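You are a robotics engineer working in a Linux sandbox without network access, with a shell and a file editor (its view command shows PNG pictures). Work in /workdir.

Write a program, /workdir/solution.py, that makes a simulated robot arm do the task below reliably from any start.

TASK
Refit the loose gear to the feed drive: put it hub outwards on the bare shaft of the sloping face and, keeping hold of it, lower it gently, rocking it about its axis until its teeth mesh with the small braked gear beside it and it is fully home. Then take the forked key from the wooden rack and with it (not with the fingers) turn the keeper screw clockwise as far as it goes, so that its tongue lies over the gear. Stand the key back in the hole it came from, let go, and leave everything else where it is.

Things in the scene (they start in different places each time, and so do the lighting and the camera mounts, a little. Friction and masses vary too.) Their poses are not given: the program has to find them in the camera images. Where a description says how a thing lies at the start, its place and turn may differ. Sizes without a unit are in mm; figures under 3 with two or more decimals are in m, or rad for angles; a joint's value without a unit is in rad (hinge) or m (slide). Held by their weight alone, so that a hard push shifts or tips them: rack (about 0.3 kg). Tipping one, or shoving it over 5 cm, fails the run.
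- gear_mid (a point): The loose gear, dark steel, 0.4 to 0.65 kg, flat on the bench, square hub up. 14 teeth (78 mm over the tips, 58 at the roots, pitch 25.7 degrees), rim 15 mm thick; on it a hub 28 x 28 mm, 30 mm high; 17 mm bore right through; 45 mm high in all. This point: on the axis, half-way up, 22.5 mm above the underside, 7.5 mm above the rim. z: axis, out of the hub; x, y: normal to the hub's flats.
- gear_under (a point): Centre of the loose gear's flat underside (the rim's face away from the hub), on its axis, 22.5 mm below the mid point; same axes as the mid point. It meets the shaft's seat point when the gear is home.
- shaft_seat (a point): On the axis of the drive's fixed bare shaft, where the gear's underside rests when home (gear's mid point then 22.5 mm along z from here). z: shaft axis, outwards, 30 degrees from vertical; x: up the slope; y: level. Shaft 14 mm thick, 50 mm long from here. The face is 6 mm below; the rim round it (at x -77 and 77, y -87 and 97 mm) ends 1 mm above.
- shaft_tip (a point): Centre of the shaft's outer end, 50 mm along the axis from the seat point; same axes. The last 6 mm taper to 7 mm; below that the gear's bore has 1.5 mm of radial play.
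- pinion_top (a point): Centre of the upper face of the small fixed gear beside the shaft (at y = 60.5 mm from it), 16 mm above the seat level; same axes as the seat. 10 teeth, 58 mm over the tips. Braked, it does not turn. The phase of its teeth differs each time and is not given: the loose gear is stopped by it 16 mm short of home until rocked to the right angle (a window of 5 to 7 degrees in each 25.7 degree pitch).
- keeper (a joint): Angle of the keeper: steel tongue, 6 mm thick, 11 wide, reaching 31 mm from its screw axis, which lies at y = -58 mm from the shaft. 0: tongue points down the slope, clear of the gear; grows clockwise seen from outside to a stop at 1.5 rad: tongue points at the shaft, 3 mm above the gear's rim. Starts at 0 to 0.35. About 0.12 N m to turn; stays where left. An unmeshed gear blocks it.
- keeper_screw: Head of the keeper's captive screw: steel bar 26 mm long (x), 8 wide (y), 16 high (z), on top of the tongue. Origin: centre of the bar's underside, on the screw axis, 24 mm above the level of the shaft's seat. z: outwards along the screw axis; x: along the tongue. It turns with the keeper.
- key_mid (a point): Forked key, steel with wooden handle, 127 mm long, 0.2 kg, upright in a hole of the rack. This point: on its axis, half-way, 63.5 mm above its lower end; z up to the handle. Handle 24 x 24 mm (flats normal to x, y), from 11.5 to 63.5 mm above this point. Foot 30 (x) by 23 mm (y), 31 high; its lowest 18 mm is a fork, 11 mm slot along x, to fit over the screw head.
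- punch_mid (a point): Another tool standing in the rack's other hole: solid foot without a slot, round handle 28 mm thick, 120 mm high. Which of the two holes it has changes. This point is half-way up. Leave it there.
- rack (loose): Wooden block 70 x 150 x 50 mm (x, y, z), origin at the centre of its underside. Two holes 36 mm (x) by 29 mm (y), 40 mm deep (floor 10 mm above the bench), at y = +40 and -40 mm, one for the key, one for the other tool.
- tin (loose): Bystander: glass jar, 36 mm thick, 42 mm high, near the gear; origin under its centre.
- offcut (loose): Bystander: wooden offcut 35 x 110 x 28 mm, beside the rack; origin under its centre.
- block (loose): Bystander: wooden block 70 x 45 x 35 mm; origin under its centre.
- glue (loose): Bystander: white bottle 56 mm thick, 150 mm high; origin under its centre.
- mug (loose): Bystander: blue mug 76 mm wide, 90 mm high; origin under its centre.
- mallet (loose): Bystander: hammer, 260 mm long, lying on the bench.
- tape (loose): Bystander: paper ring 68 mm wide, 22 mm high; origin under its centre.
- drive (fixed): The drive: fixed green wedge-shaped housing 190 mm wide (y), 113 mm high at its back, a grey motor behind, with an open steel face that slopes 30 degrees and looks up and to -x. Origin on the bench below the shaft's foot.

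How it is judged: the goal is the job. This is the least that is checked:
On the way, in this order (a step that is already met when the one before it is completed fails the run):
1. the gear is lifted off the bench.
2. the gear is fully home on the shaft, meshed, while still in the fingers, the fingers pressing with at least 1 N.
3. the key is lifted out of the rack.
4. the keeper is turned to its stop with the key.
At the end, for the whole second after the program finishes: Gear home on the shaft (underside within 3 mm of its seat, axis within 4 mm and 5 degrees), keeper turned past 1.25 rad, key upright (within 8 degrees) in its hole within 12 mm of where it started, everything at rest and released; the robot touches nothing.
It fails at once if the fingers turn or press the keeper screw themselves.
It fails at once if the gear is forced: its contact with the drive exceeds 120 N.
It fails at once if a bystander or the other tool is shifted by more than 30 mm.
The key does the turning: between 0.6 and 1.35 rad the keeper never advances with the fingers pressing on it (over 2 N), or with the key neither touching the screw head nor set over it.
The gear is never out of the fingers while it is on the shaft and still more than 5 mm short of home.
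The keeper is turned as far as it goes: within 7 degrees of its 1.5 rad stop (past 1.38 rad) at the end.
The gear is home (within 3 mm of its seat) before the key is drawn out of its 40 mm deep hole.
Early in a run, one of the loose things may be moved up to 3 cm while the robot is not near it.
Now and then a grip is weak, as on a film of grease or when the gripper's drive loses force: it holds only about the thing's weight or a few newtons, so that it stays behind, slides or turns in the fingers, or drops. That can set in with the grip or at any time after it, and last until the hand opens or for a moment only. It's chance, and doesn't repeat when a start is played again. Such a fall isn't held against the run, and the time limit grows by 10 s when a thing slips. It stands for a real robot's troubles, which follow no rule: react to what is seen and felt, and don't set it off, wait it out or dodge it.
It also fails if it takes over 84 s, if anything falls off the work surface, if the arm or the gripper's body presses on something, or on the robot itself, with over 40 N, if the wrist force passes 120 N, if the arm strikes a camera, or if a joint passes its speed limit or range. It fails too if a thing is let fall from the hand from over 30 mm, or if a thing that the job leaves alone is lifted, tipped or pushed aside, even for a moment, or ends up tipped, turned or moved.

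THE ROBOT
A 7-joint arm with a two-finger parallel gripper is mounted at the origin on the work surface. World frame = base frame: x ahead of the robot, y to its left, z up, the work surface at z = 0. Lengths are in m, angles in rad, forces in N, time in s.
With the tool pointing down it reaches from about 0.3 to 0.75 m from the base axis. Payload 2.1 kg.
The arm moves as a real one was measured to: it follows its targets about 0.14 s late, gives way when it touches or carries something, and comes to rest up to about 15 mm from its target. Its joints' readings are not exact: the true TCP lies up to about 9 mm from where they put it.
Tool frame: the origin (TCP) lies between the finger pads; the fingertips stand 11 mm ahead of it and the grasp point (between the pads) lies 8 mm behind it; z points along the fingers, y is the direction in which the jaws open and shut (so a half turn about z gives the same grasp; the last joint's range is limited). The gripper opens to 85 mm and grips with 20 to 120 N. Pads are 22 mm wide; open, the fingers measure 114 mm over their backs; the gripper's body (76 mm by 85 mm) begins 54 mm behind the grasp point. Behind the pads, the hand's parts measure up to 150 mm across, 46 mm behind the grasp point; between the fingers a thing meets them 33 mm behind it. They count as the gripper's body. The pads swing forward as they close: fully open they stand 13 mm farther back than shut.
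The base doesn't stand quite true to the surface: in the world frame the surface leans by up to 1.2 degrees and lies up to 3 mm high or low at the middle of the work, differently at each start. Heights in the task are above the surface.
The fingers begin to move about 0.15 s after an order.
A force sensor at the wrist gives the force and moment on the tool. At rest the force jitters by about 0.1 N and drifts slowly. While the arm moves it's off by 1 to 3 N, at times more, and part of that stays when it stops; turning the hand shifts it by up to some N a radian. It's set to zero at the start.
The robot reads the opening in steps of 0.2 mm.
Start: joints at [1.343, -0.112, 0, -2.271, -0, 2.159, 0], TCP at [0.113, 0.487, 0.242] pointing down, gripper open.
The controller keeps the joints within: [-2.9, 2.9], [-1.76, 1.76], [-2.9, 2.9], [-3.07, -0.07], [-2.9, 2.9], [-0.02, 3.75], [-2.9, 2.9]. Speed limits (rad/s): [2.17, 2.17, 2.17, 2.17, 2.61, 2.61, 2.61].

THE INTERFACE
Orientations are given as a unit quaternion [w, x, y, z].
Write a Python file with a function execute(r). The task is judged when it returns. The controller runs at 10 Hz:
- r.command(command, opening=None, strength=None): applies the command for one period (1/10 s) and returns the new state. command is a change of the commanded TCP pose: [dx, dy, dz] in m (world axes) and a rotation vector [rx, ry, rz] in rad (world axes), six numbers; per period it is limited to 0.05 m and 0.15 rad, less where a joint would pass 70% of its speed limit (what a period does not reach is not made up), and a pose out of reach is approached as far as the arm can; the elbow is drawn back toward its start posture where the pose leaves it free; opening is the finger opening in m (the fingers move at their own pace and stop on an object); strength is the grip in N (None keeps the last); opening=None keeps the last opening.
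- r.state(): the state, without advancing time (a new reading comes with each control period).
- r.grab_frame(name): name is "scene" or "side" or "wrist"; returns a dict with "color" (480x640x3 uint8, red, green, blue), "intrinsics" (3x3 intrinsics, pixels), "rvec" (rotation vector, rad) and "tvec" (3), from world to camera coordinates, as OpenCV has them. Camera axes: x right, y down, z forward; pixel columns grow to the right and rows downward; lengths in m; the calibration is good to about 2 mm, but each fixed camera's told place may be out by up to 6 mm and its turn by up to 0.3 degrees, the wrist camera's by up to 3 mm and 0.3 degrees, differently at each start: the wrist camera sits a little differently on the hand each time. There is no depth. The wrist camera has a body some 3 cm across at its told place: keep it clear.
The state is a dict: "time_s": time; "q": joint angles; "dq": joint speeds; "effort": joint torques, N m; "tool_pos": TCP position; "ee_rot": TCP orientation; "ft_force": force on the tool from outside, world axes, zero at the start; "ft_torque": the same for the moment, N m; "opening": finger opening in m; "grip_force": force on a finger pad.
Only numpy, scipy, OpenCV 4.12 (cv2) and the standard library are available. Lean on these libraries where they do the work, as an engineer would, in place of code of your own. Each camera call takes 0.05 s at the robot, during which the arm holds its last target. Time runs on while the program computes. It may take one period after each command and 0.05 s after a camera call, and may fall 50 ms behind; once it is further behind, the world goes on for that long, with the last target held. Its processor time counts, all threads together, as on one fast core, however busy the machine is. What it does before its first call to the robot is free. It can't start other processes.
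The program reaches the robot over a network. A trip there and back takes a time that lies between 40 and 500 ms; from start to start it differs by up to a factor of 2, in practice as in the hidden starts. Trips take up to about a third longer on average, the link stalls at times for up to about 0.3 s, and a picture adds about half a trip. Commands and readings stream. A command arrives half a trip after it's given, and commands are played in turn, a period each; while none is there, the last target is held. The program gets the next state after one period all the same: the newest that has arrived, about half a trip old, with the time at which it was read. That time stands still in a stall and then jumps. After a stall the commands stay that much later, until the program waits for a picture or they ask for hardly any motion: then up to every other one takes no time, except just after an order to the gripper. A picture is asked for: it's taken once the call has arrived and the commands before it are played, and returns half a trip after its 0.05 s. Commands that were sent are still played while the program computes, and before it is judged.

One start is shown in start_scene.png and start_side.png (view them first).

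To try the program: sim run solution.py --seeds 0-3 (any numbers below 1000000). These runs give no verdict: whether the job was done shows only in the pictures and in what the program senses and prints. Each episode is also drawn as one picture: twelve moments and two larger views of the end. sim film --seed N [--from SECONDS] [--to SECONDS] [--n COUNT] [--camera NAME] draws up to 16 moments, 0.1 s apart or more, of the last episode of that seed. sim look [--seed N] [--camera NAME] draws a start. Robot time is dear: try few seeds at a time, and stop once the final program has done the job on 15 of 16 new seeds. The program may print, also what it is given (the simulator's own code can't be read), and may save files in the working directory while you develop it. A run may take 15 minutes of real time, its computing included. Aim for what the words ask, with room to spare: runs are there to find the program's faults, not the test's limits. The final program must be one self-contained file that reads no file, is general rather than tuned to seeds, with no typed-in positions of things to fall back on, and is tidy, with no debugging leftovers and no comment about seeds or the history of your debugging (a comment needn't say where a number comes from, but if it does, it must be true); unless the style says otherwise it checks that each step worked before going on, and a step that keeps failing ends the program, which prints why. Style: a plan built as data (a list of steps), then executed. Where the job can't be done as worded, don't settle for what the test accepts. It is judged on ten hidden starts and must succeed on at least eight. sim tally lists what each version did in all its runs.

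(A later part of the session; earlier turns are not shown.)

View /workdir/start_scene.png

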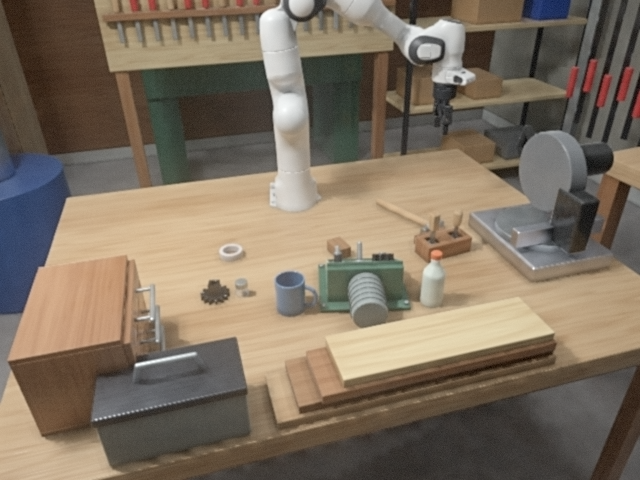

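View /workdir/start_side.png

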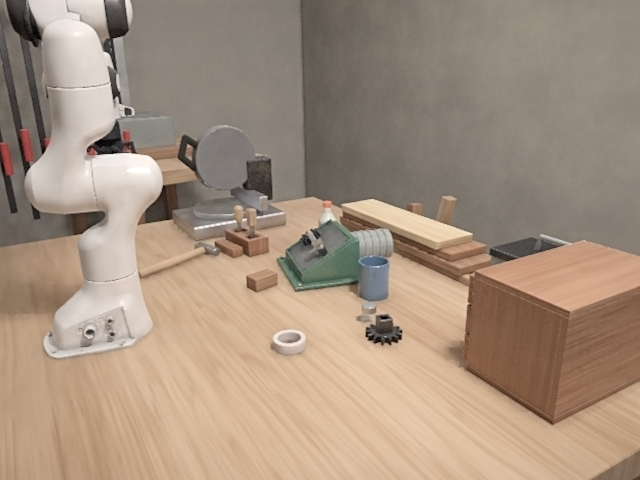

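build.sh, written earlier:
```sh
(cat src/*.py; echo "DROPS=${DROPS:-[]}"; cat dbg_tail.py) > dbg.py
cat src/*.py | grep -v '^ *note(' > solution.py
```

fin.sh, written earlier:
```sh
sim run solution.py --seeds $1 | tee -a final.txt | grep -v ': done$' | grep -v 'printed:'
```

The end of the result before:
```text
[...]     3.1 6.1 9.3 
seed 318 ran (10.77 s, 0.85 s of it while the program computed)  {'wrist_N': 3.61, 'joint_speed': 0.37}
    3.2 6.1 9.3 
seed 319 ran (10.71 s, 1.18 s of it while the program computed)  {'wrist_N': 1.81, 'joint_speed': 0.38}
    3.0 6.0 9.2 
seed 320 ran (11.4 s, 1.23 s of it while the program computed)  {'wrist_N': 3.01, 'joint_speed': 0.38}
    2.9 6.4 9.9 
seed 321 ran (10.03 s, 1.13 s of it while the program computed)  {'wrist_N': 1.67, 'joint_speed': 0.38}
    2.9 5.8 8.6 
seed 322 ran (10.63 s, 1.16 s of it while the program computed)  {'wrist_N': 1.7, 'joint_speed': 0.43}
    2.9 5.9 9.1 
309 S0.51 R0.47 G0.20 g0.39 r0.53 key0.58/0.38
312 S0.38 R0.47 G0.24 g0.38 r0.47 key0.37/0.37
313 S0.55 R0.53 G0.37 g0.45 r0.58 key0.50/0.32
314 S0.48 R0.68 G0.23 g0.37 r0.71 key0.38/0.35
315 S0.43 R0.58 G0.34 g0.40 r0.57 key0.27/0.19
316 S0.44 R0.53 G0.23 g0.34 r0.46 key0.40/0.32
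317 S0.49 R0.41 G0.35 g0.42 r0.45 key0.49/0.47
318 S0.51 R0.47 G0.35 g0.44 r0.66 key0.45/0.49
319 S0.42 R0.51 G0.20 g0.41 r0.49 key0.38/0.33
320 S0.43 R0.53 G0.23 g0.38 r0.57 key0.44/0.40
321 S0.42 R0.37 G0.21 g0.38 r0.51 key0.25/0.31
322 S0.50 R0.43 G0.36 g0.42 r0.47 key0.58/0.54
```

```bash
cd /workdir && sh build.sh && python3 -m py_compile solution.py && awk 'length>120' solution.py; grep -nE 'note|seed|DROP' solution.py; md5sum solution.py; mv final.txt final_old.txt; sh fin.sh 400-403
```

```bash
cd /workdir && sh fin.sh 404-407
```

```text
6d6495abfa51ffe225689fb9d27230fd  solution.py
seed 400: ran (58.53 s, 3.12 s of it while the program computed)
  peaks (forces smoothed over 0.04 s; joint_speed as a share of its limit): {'wrist_N': 6.83, 'joint_speed': 0.71}
     25.8 s  the gear is seen -2.4 mm from its seat
     46.8 s  the tongue is seen +0.1 degrees from pointing at the shaft
    the gear is home, the keeper is at its stop and the key stands in its hole
seed 401: ran (54.98 s, 2.83 s of it while the program computed)
  peaks (forces smoothed over 0.04 s; joint_speed as a share of its limit): {'wrist_N': 6.2, 'joint_speed': 0.54}
     23.4 s  the gear is seen +2.6 mm from its seat
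     42.9 s  the tongue is seen +0.1 degrees from pointing at the shaft
    the gear is home, the keeper is at its stop and the key stands in its hole
seed 402: ran (57.46 s, 2.52 s of it while the program computed)
  peaks (forces smoothed over 0.04 s; joint_speed as a share of its limit): {'wrist_N': 7.12, 'joint_speed': 0.5}
     24.4 s  the gear is seen -0.7 mm from its seat
     44.5 s  the tongue is seen +1.0 degrees from pointing at the shaft
    the gear is home, the keeper is at its stop and the key stands in its hole
seed 403: ran (61.09 s, 3.13 s of it while the program computed)
  peaks (forces smoothed over 0.04 s; joint_speed as a share of its limit): {'wrist_N': 18.63, 'joint_speed': 0.71}
     26.6 s  the gear is seen +0.1 mm from its seat
     49.2 s  the tongue is seen -0.7 degrees from pointing at the shaft
    the gear is home, the keeper is at its stop and the key stands in its hole
seed 400 drawn, picture: /workdir/pics/film_89_400.png
seed 401 drawn, picture: /workdir/pics/film_89_401.png
seed 402 drawn, picture: /workdir/pics/film_89_402.png
seed 403 drawn, picture: /workdir/pics/film_89_403.png
4 run
```

```text
seed 404: ran (58.33 s, 3.04 s of it while the program computed)
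  peaks (forces smoothed over 0.04 s; joint_speed as a share of its limit): {'wrist_N': 9.77, 'joint_speed': 0.71}
     26.1 s  the gear is seen +0.5 mm from its seat
     46.1 s  the tongue is seen -0.9 degrees from pointing at the shaft
    the gear is home, the keeper is at its stop and the key stands in its hole
seed 405: ran (57.97 s, 4.11 s of it while the program computed)
  peaks (forces smoothed over 0.04 s; joint_speed as a share of its limit): {'wrist_N': 6.42, 'joint_speed': 0.55}
     23.7 s  the gear is seen +0.2 mm from its seat
     45.1 s  the tongue is seen -0.6 degrees from pointing at the shaft
    the gear is home, the keeper is at its stop and the key stands in its hole
seed 406: ran (55.23 s, 2.68 s of it while the program computed)
  peaks (forces smoothed over 0.04 s; joint_speed as a share of its limit): {'wrist_N': 6.39, 'joint_speed': 0.69}
     23.4 s  the gear is seen -2.7 mm from its seat
     43.4 s  the tongue is seen +0.1 degrees from pointing at the shaft
    the gear is home, the keeper is at its stop and the key stands in its hole
seed 407: ran (61.69 s, 3.3 s of it while the program computed)
  peaks (forces smoothed over 0.04 s; joint_speed as a share of its limit): {'wrist_N': 20.64, 'joint_speed': 0.71}
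     29.1 s  the gear is seen -3.3 mm from its seat
     49.1 s  the tongue is seen +0.4 degrees from pointing at the shaft
    the gear is home, the keeper is at its stop and the key stands in its hole
seed 404 drawn, picture: /workdir/pics/film_93_404.png
seed 405 drawn, picture: /workdir/pics/film_93_405.png
seed 406 drawn, picture: /workdir/pics/film_93_406.png
seed 407 drawn, picture: /workdir/pics/film_93_407.png
4 run
```

```bash
cd /workdir && sh fin.sh 408-411
```

```bash
cd /workdir && sh fin.sh 412-415; sim tally | tail -1; md5sum solution.py
```

```text
seed 408: ran (60.91 s, 3.6 s of it while the program computed)
  peaks (forces smoothed over 0.04 s; joint_speed as a share of its limit): {'wrist_N': 9.1, 'joint_speed': 0.72}
     28.9 s  the gear is seen -3.3 mm from its seat
     48.6 s  the tongue is seen -1.2 degrees from pointing at the shaft
    the gear is home, the keeper is at its stop and the key stands in its hole
seed 409: ran (65.95 s, 3.9 s of it while the program computed)
  peaks (forces smoothed over 0.04 s; joint_speed as a share of its limit): {'wrist_N': 9.06, 'joint_speed': 0.57}
     12.4 s  lift the gear: the gear slipped out of the fingers
     29.6 s  the gear is seen -2.5 mm from its seat
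     54.1 s  the tongue is seen +0.2 degrees from pointing at the shaft
    the gear is home, the keeper is at its stop and the key stands in its hole
seed 410: ran (54.62 s, 2.64 s of it while the program computed)
  peaks (forces smoothed over 0.04 s; joint_speed as a share of its limit): {'wrist_N': 7.88, 'joint_speed': 0.47}
     23.1 s  the gear is seen -1.0 mm from its seat
     42.5 s  the tongue is seen +1.1 degrees from pointing at the shaft
    the gear is home, the keeper is at its stop and the key stands in its hole
seed 411: ran (54.74 s, 3.43 s of it while the program computed)
  peaks (forces smoothed over 0.04 s; joint_speed as a share of its limit): {'wrist_N': 6.63, 'joint_speed': 0.54}
     21.6 s  the gear is seen +3.0 mm from its seat
     42.5 s  the tongue is seen +0.0 degrees from pointing at the shaft
    the gear is home, the keeper is at its stop and the key stands in its hole
seed 408 drawn, picture: /workdir/pics/film_97_408.png
seed 409 drawn, picture: /workdir/pics/film_97_409.png
seed 410 drawn, picture: /workdir/pics/film_97_410.png
seed 411 drawn, picture: /workdir/pics/film_97_411.png
4 run
```

```text
seed 412: ran (57.89 s, 3.88 s of it while the program computed)
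  peaks (forces smoothed over 0.04 s; joint_speed as a share of its limit): {'wrist_N': 7.69, 'joint_speed': 0.55}
     23.2 s  the gear is seen -0.7 mm from its seat
     44.3 s  the tongue is seen +2.0 degrees from pointing at the shaft
    the gear is home, the keeper is at its stop and the key stands in its hole
seed 413: ran (56.61 s, 2.9 s of it while the program computed)
  peaks (forces smoothed over 0.04 s; joint_speed as a share of its limit): {'wrist_N': 28.85, 'joint_speed': 0.58}
     23.0 s  the gear is seen -2.0 mm from its seat
     43.5 s  the tongue is seen +0.4 degrees from pointing at the shaft
    the gear is home, the keeper is at its stop and the key stands in its hole
seed 414: ran (56.44 s, 2.9 s of it while the program computed)
  peaks (forces smoothed over 0.04 s; joint_speed as a share of its limit): {'wrist_N': 15.93, 'joint_speed': 0.7}
     22.9 s  the gear is seen +0.1 mm from its seat
     44.7 s  the tongue is seen +0.8 degrees from pointing at the shaft
    the gear is home, the keeper is at its stop and the key stands in its hole
seed 415: ran (56.94 s, 3.09 s of it while the program computed)
  peaks (forces smoothed over 0.04 s; joint_speed as a share of its limit): {'wrist_N': 6.48, 'joint_speed': 0.46}
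     22.1 s  the gear is seen -1.7 mm from its seat
     43.2 s  the tongue is seen -0.6 degrees from pointing at the shaft
    the gear is home, the keeper is at its stop and the key stands in its hole
seed 412 drawn, picture: /workdir/pics/film_101_412.png
seed 413 drawn, picture: /workdir/pics/film_101_413.png
seed 414 drawn, picture: /workdir/pics/film_101_414.png
seed 415 drawn, picture: /workdir/pics/film_101_415.png
4 run
version 29, solution.py as it stands: 16 runs, on seeds 400-415; peak wrist force 29 N, highest fall 4 mm, largest shift of a thing to be left alone 2 mm
6d6495abfa51ffe225689fb9d27230fd  solution.py
```

```bash
cd /workdir && python3 - <<'P'
import re,subprocess,cv2,numpy as np,glob
t=open('final.txt').read(); A=[];B=[]
for m in re.finditer(r'seed (\d+): ran.*?([\d.]+) s  the tongue',t,re.S):
    s,T=m[1],float(m[2])
    out=subprocess.run(f'sim film --seed {s} --from {T-.3:.1f} --to {T-.2:.1f} --n 1 --camera wrist',shell=True,capture_output=True,text=True).stdout
    im=cv2.imread(re.search(r'/\S+png',out)[0]); 
    if not A: print(im.shape)
    A.append(im); f=cv2.imread(glob.glob(f'pics/film_*_{s}.png')[0])[675:]; f=cv2.resize(f,None,fx=.55,fy=.55,interpolation=cv2.INTER_AREA); cv2.putText(f,s,(200,20),0,.7,(0,0,255),2); B.append(f)
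def crop(im):
    ys,xs=np.nonzero(im.sum(2)>0); im=im[:ys.max()+1,:xs.max()+1]; return cv2.resize(im,(480,360),interpolation=cv2.INTER_CUBIC)
A=[crop(a) for a in A]
cv2.imwrite('m.png',np.vstack([np.hstack(A[i:i+4]) for i in range(0,16,4)])); B+=[B[0]*0]*2
cv2.imwrite('m2.png',np.vstack([np.hstack(B[i:i+3]) for i in range(0,18,3)]))
P
grep -A26 'seed 409: ran' final.txt
```

View /workdir/m.png

View /workdir/m2.png

```text
(450, 1200, 3)
seed 409: ran (65.95 s, 3.9 s of it while the program computed)
  peaks (forces smoothed over 0.04 s; joint_speed as a share of its limit): {'wrist_N': 9.06, 'joint_speed': 0.57}
  printed:
      3.0 s  survey the bench: done
      6.9 s  find the gear: done
     10.4 s  grasp the gear: done
     12.4 s  lift the gear: the gear slipped out of the fingers
     12.4 s  look for the fallen gear: done
     13.6 s  find the gear: done
     16.6 s  grasp the gear: done
     18.2 s  lift the gear: done
     21.1 s  sight the shaft: done
     27.6 s  mesh the gear: done
     29.6 s  the gear is seen -2.5 mm from its seat
     29.6 s  release the gear: done
     33.0 s  find the key: done
     36.9 s  grasp the key: done
     39.1 s  lift the key: done
     43.5 s  sight the screw: done
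     48.6 s  set the key on the screw: done
     53.1 s  turn the keeper: done
     54.1 s  the tongue is seen +0.2 degrees from pointing at the shaft
     54.1 s  check the keeper: done
     57.5 s  sight the hole: done
     62.5 s  stand the key: done
     64.5 s  release the key: done
    the gear is home, the keeper is at its stop and the key stands in its hole
```

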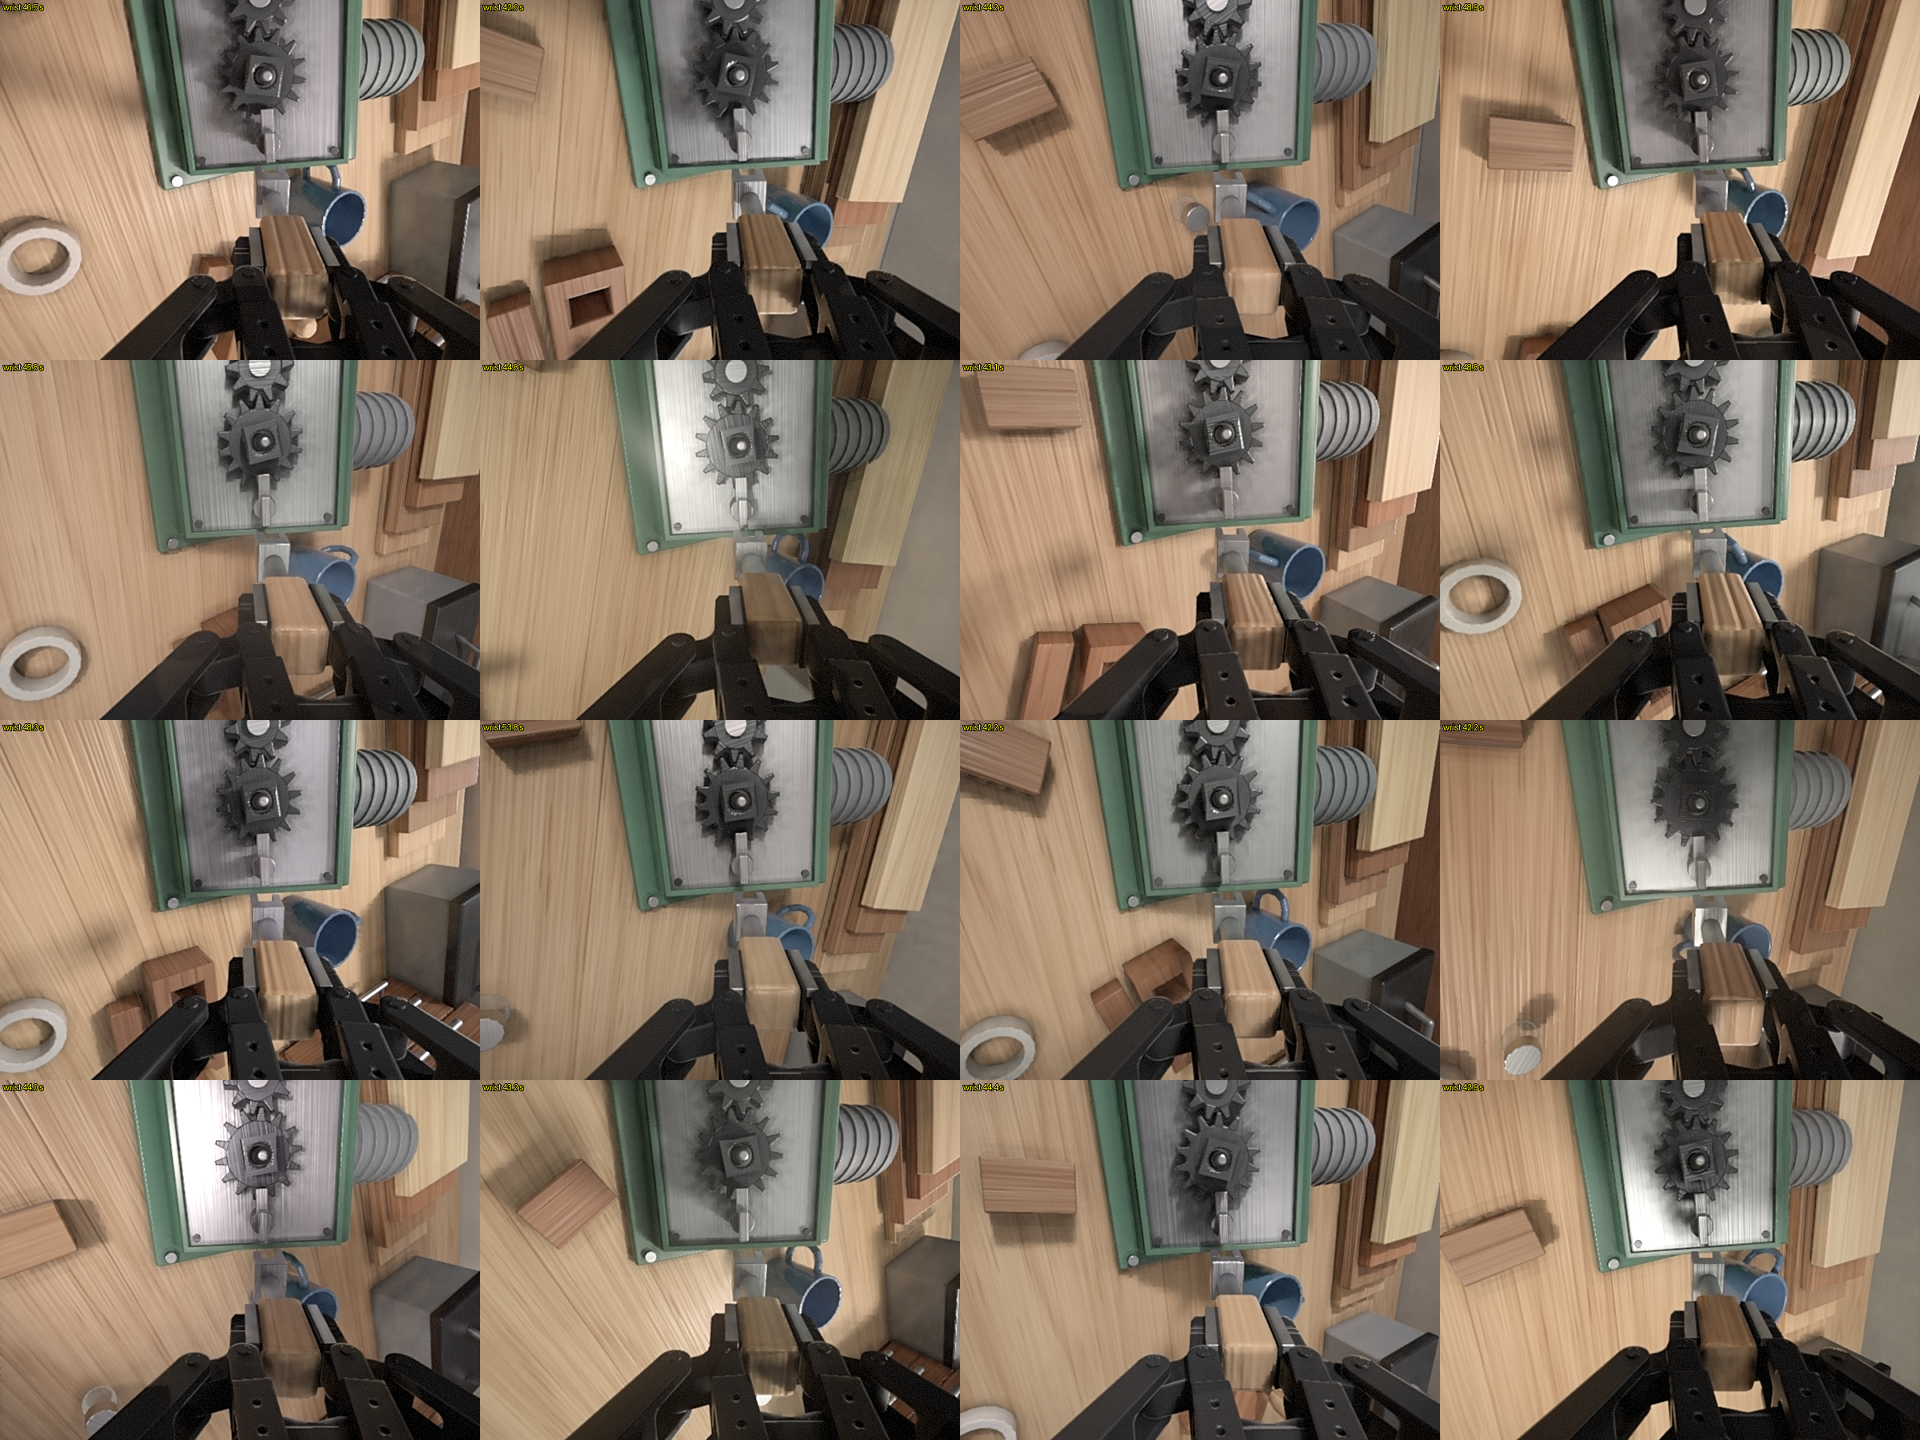

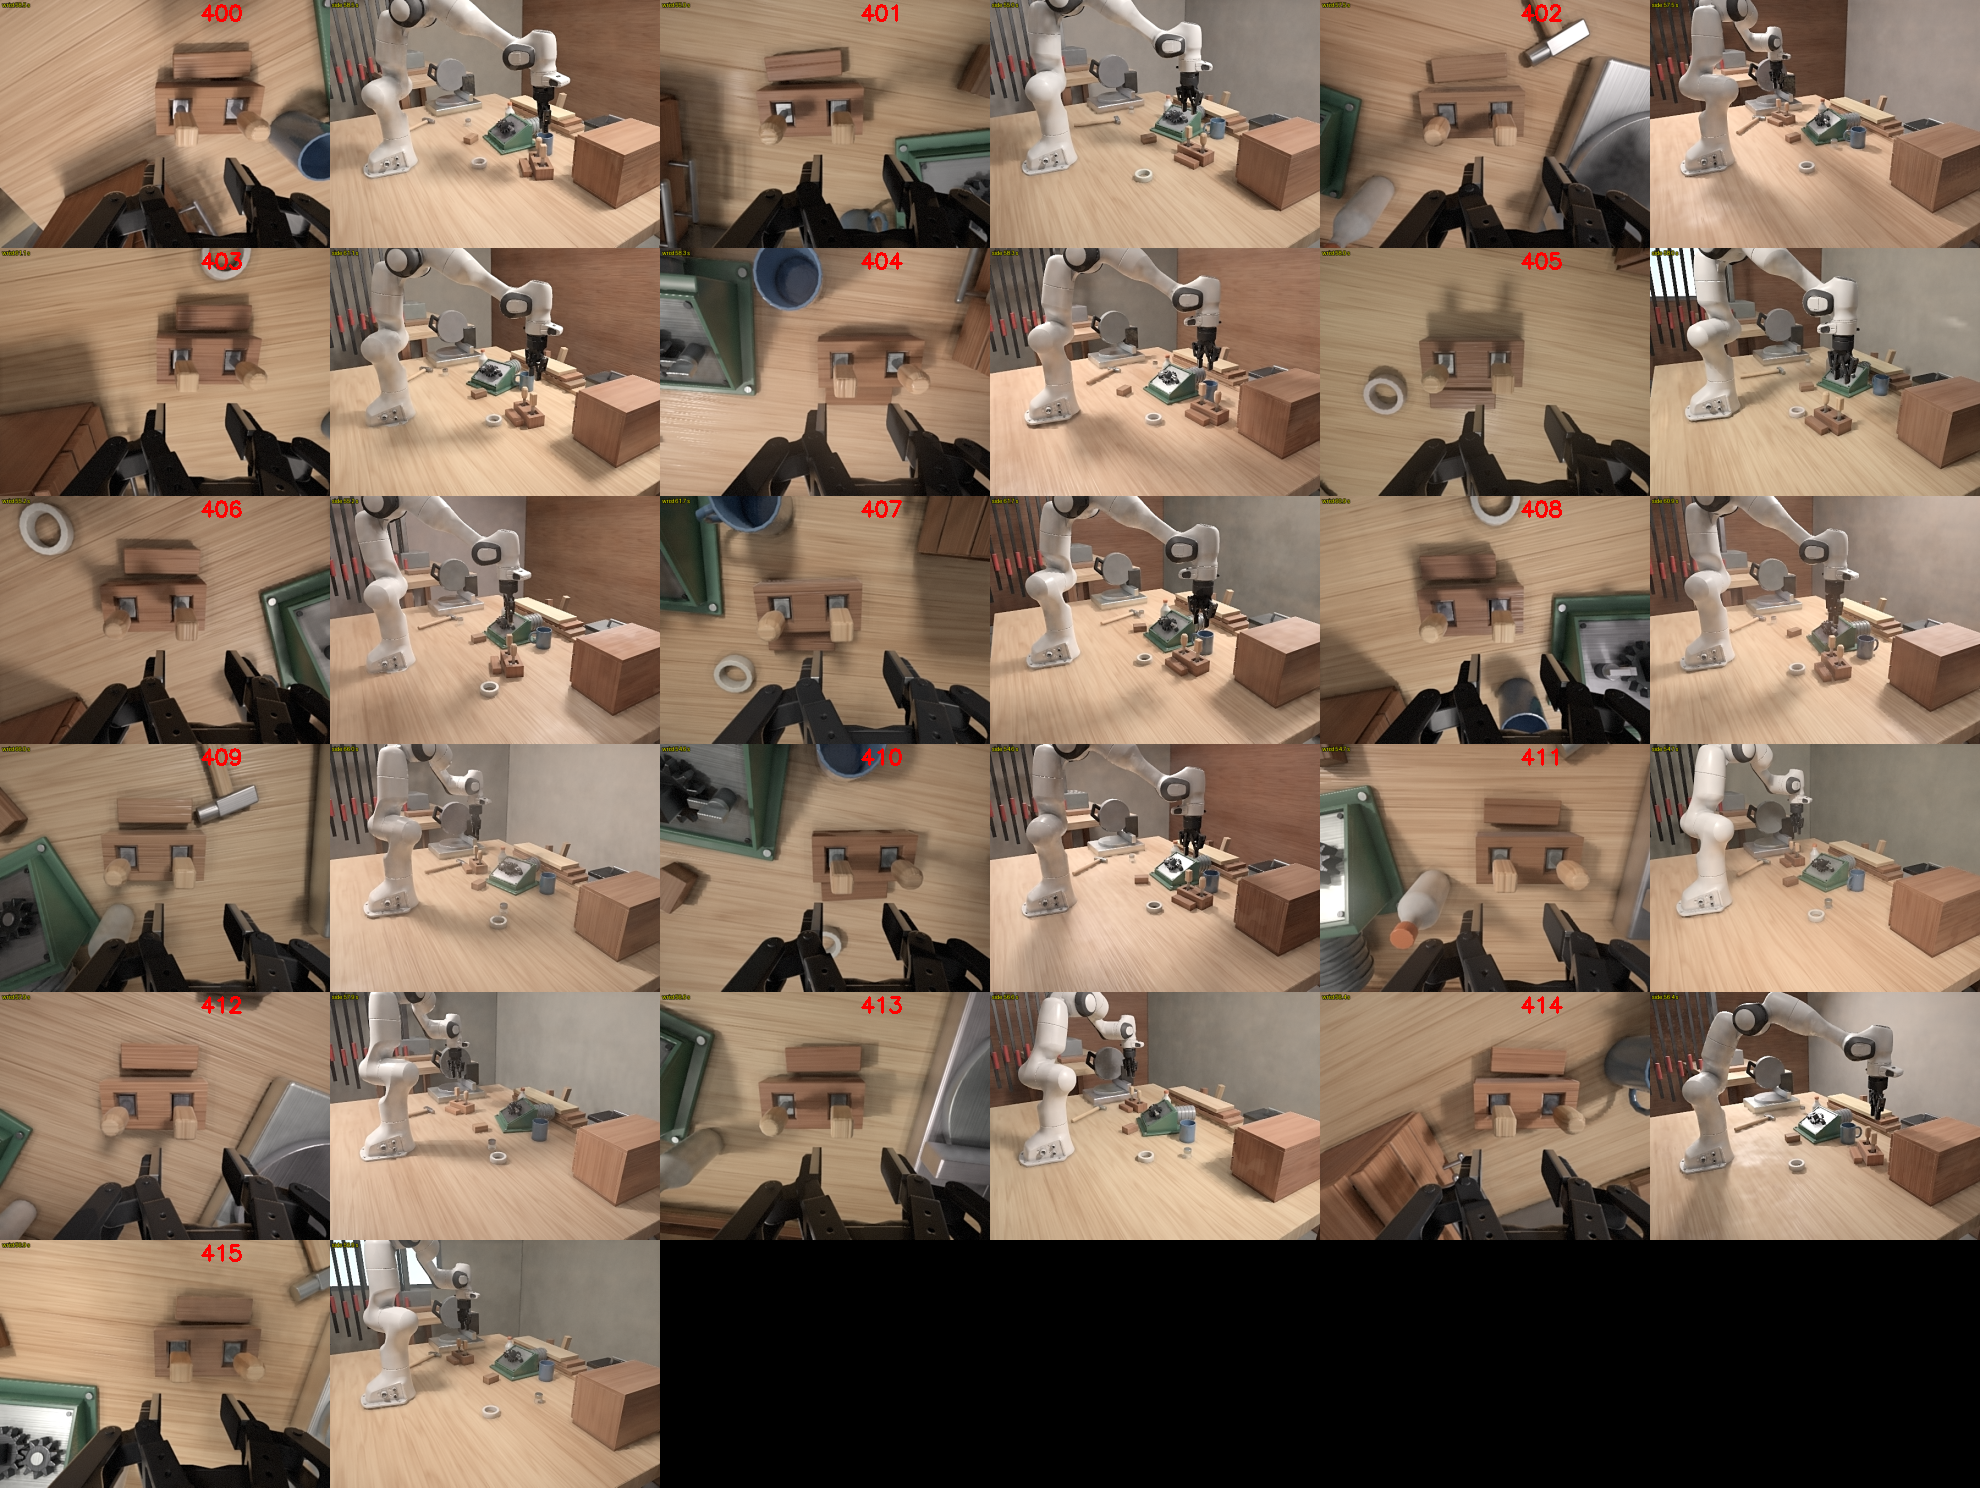

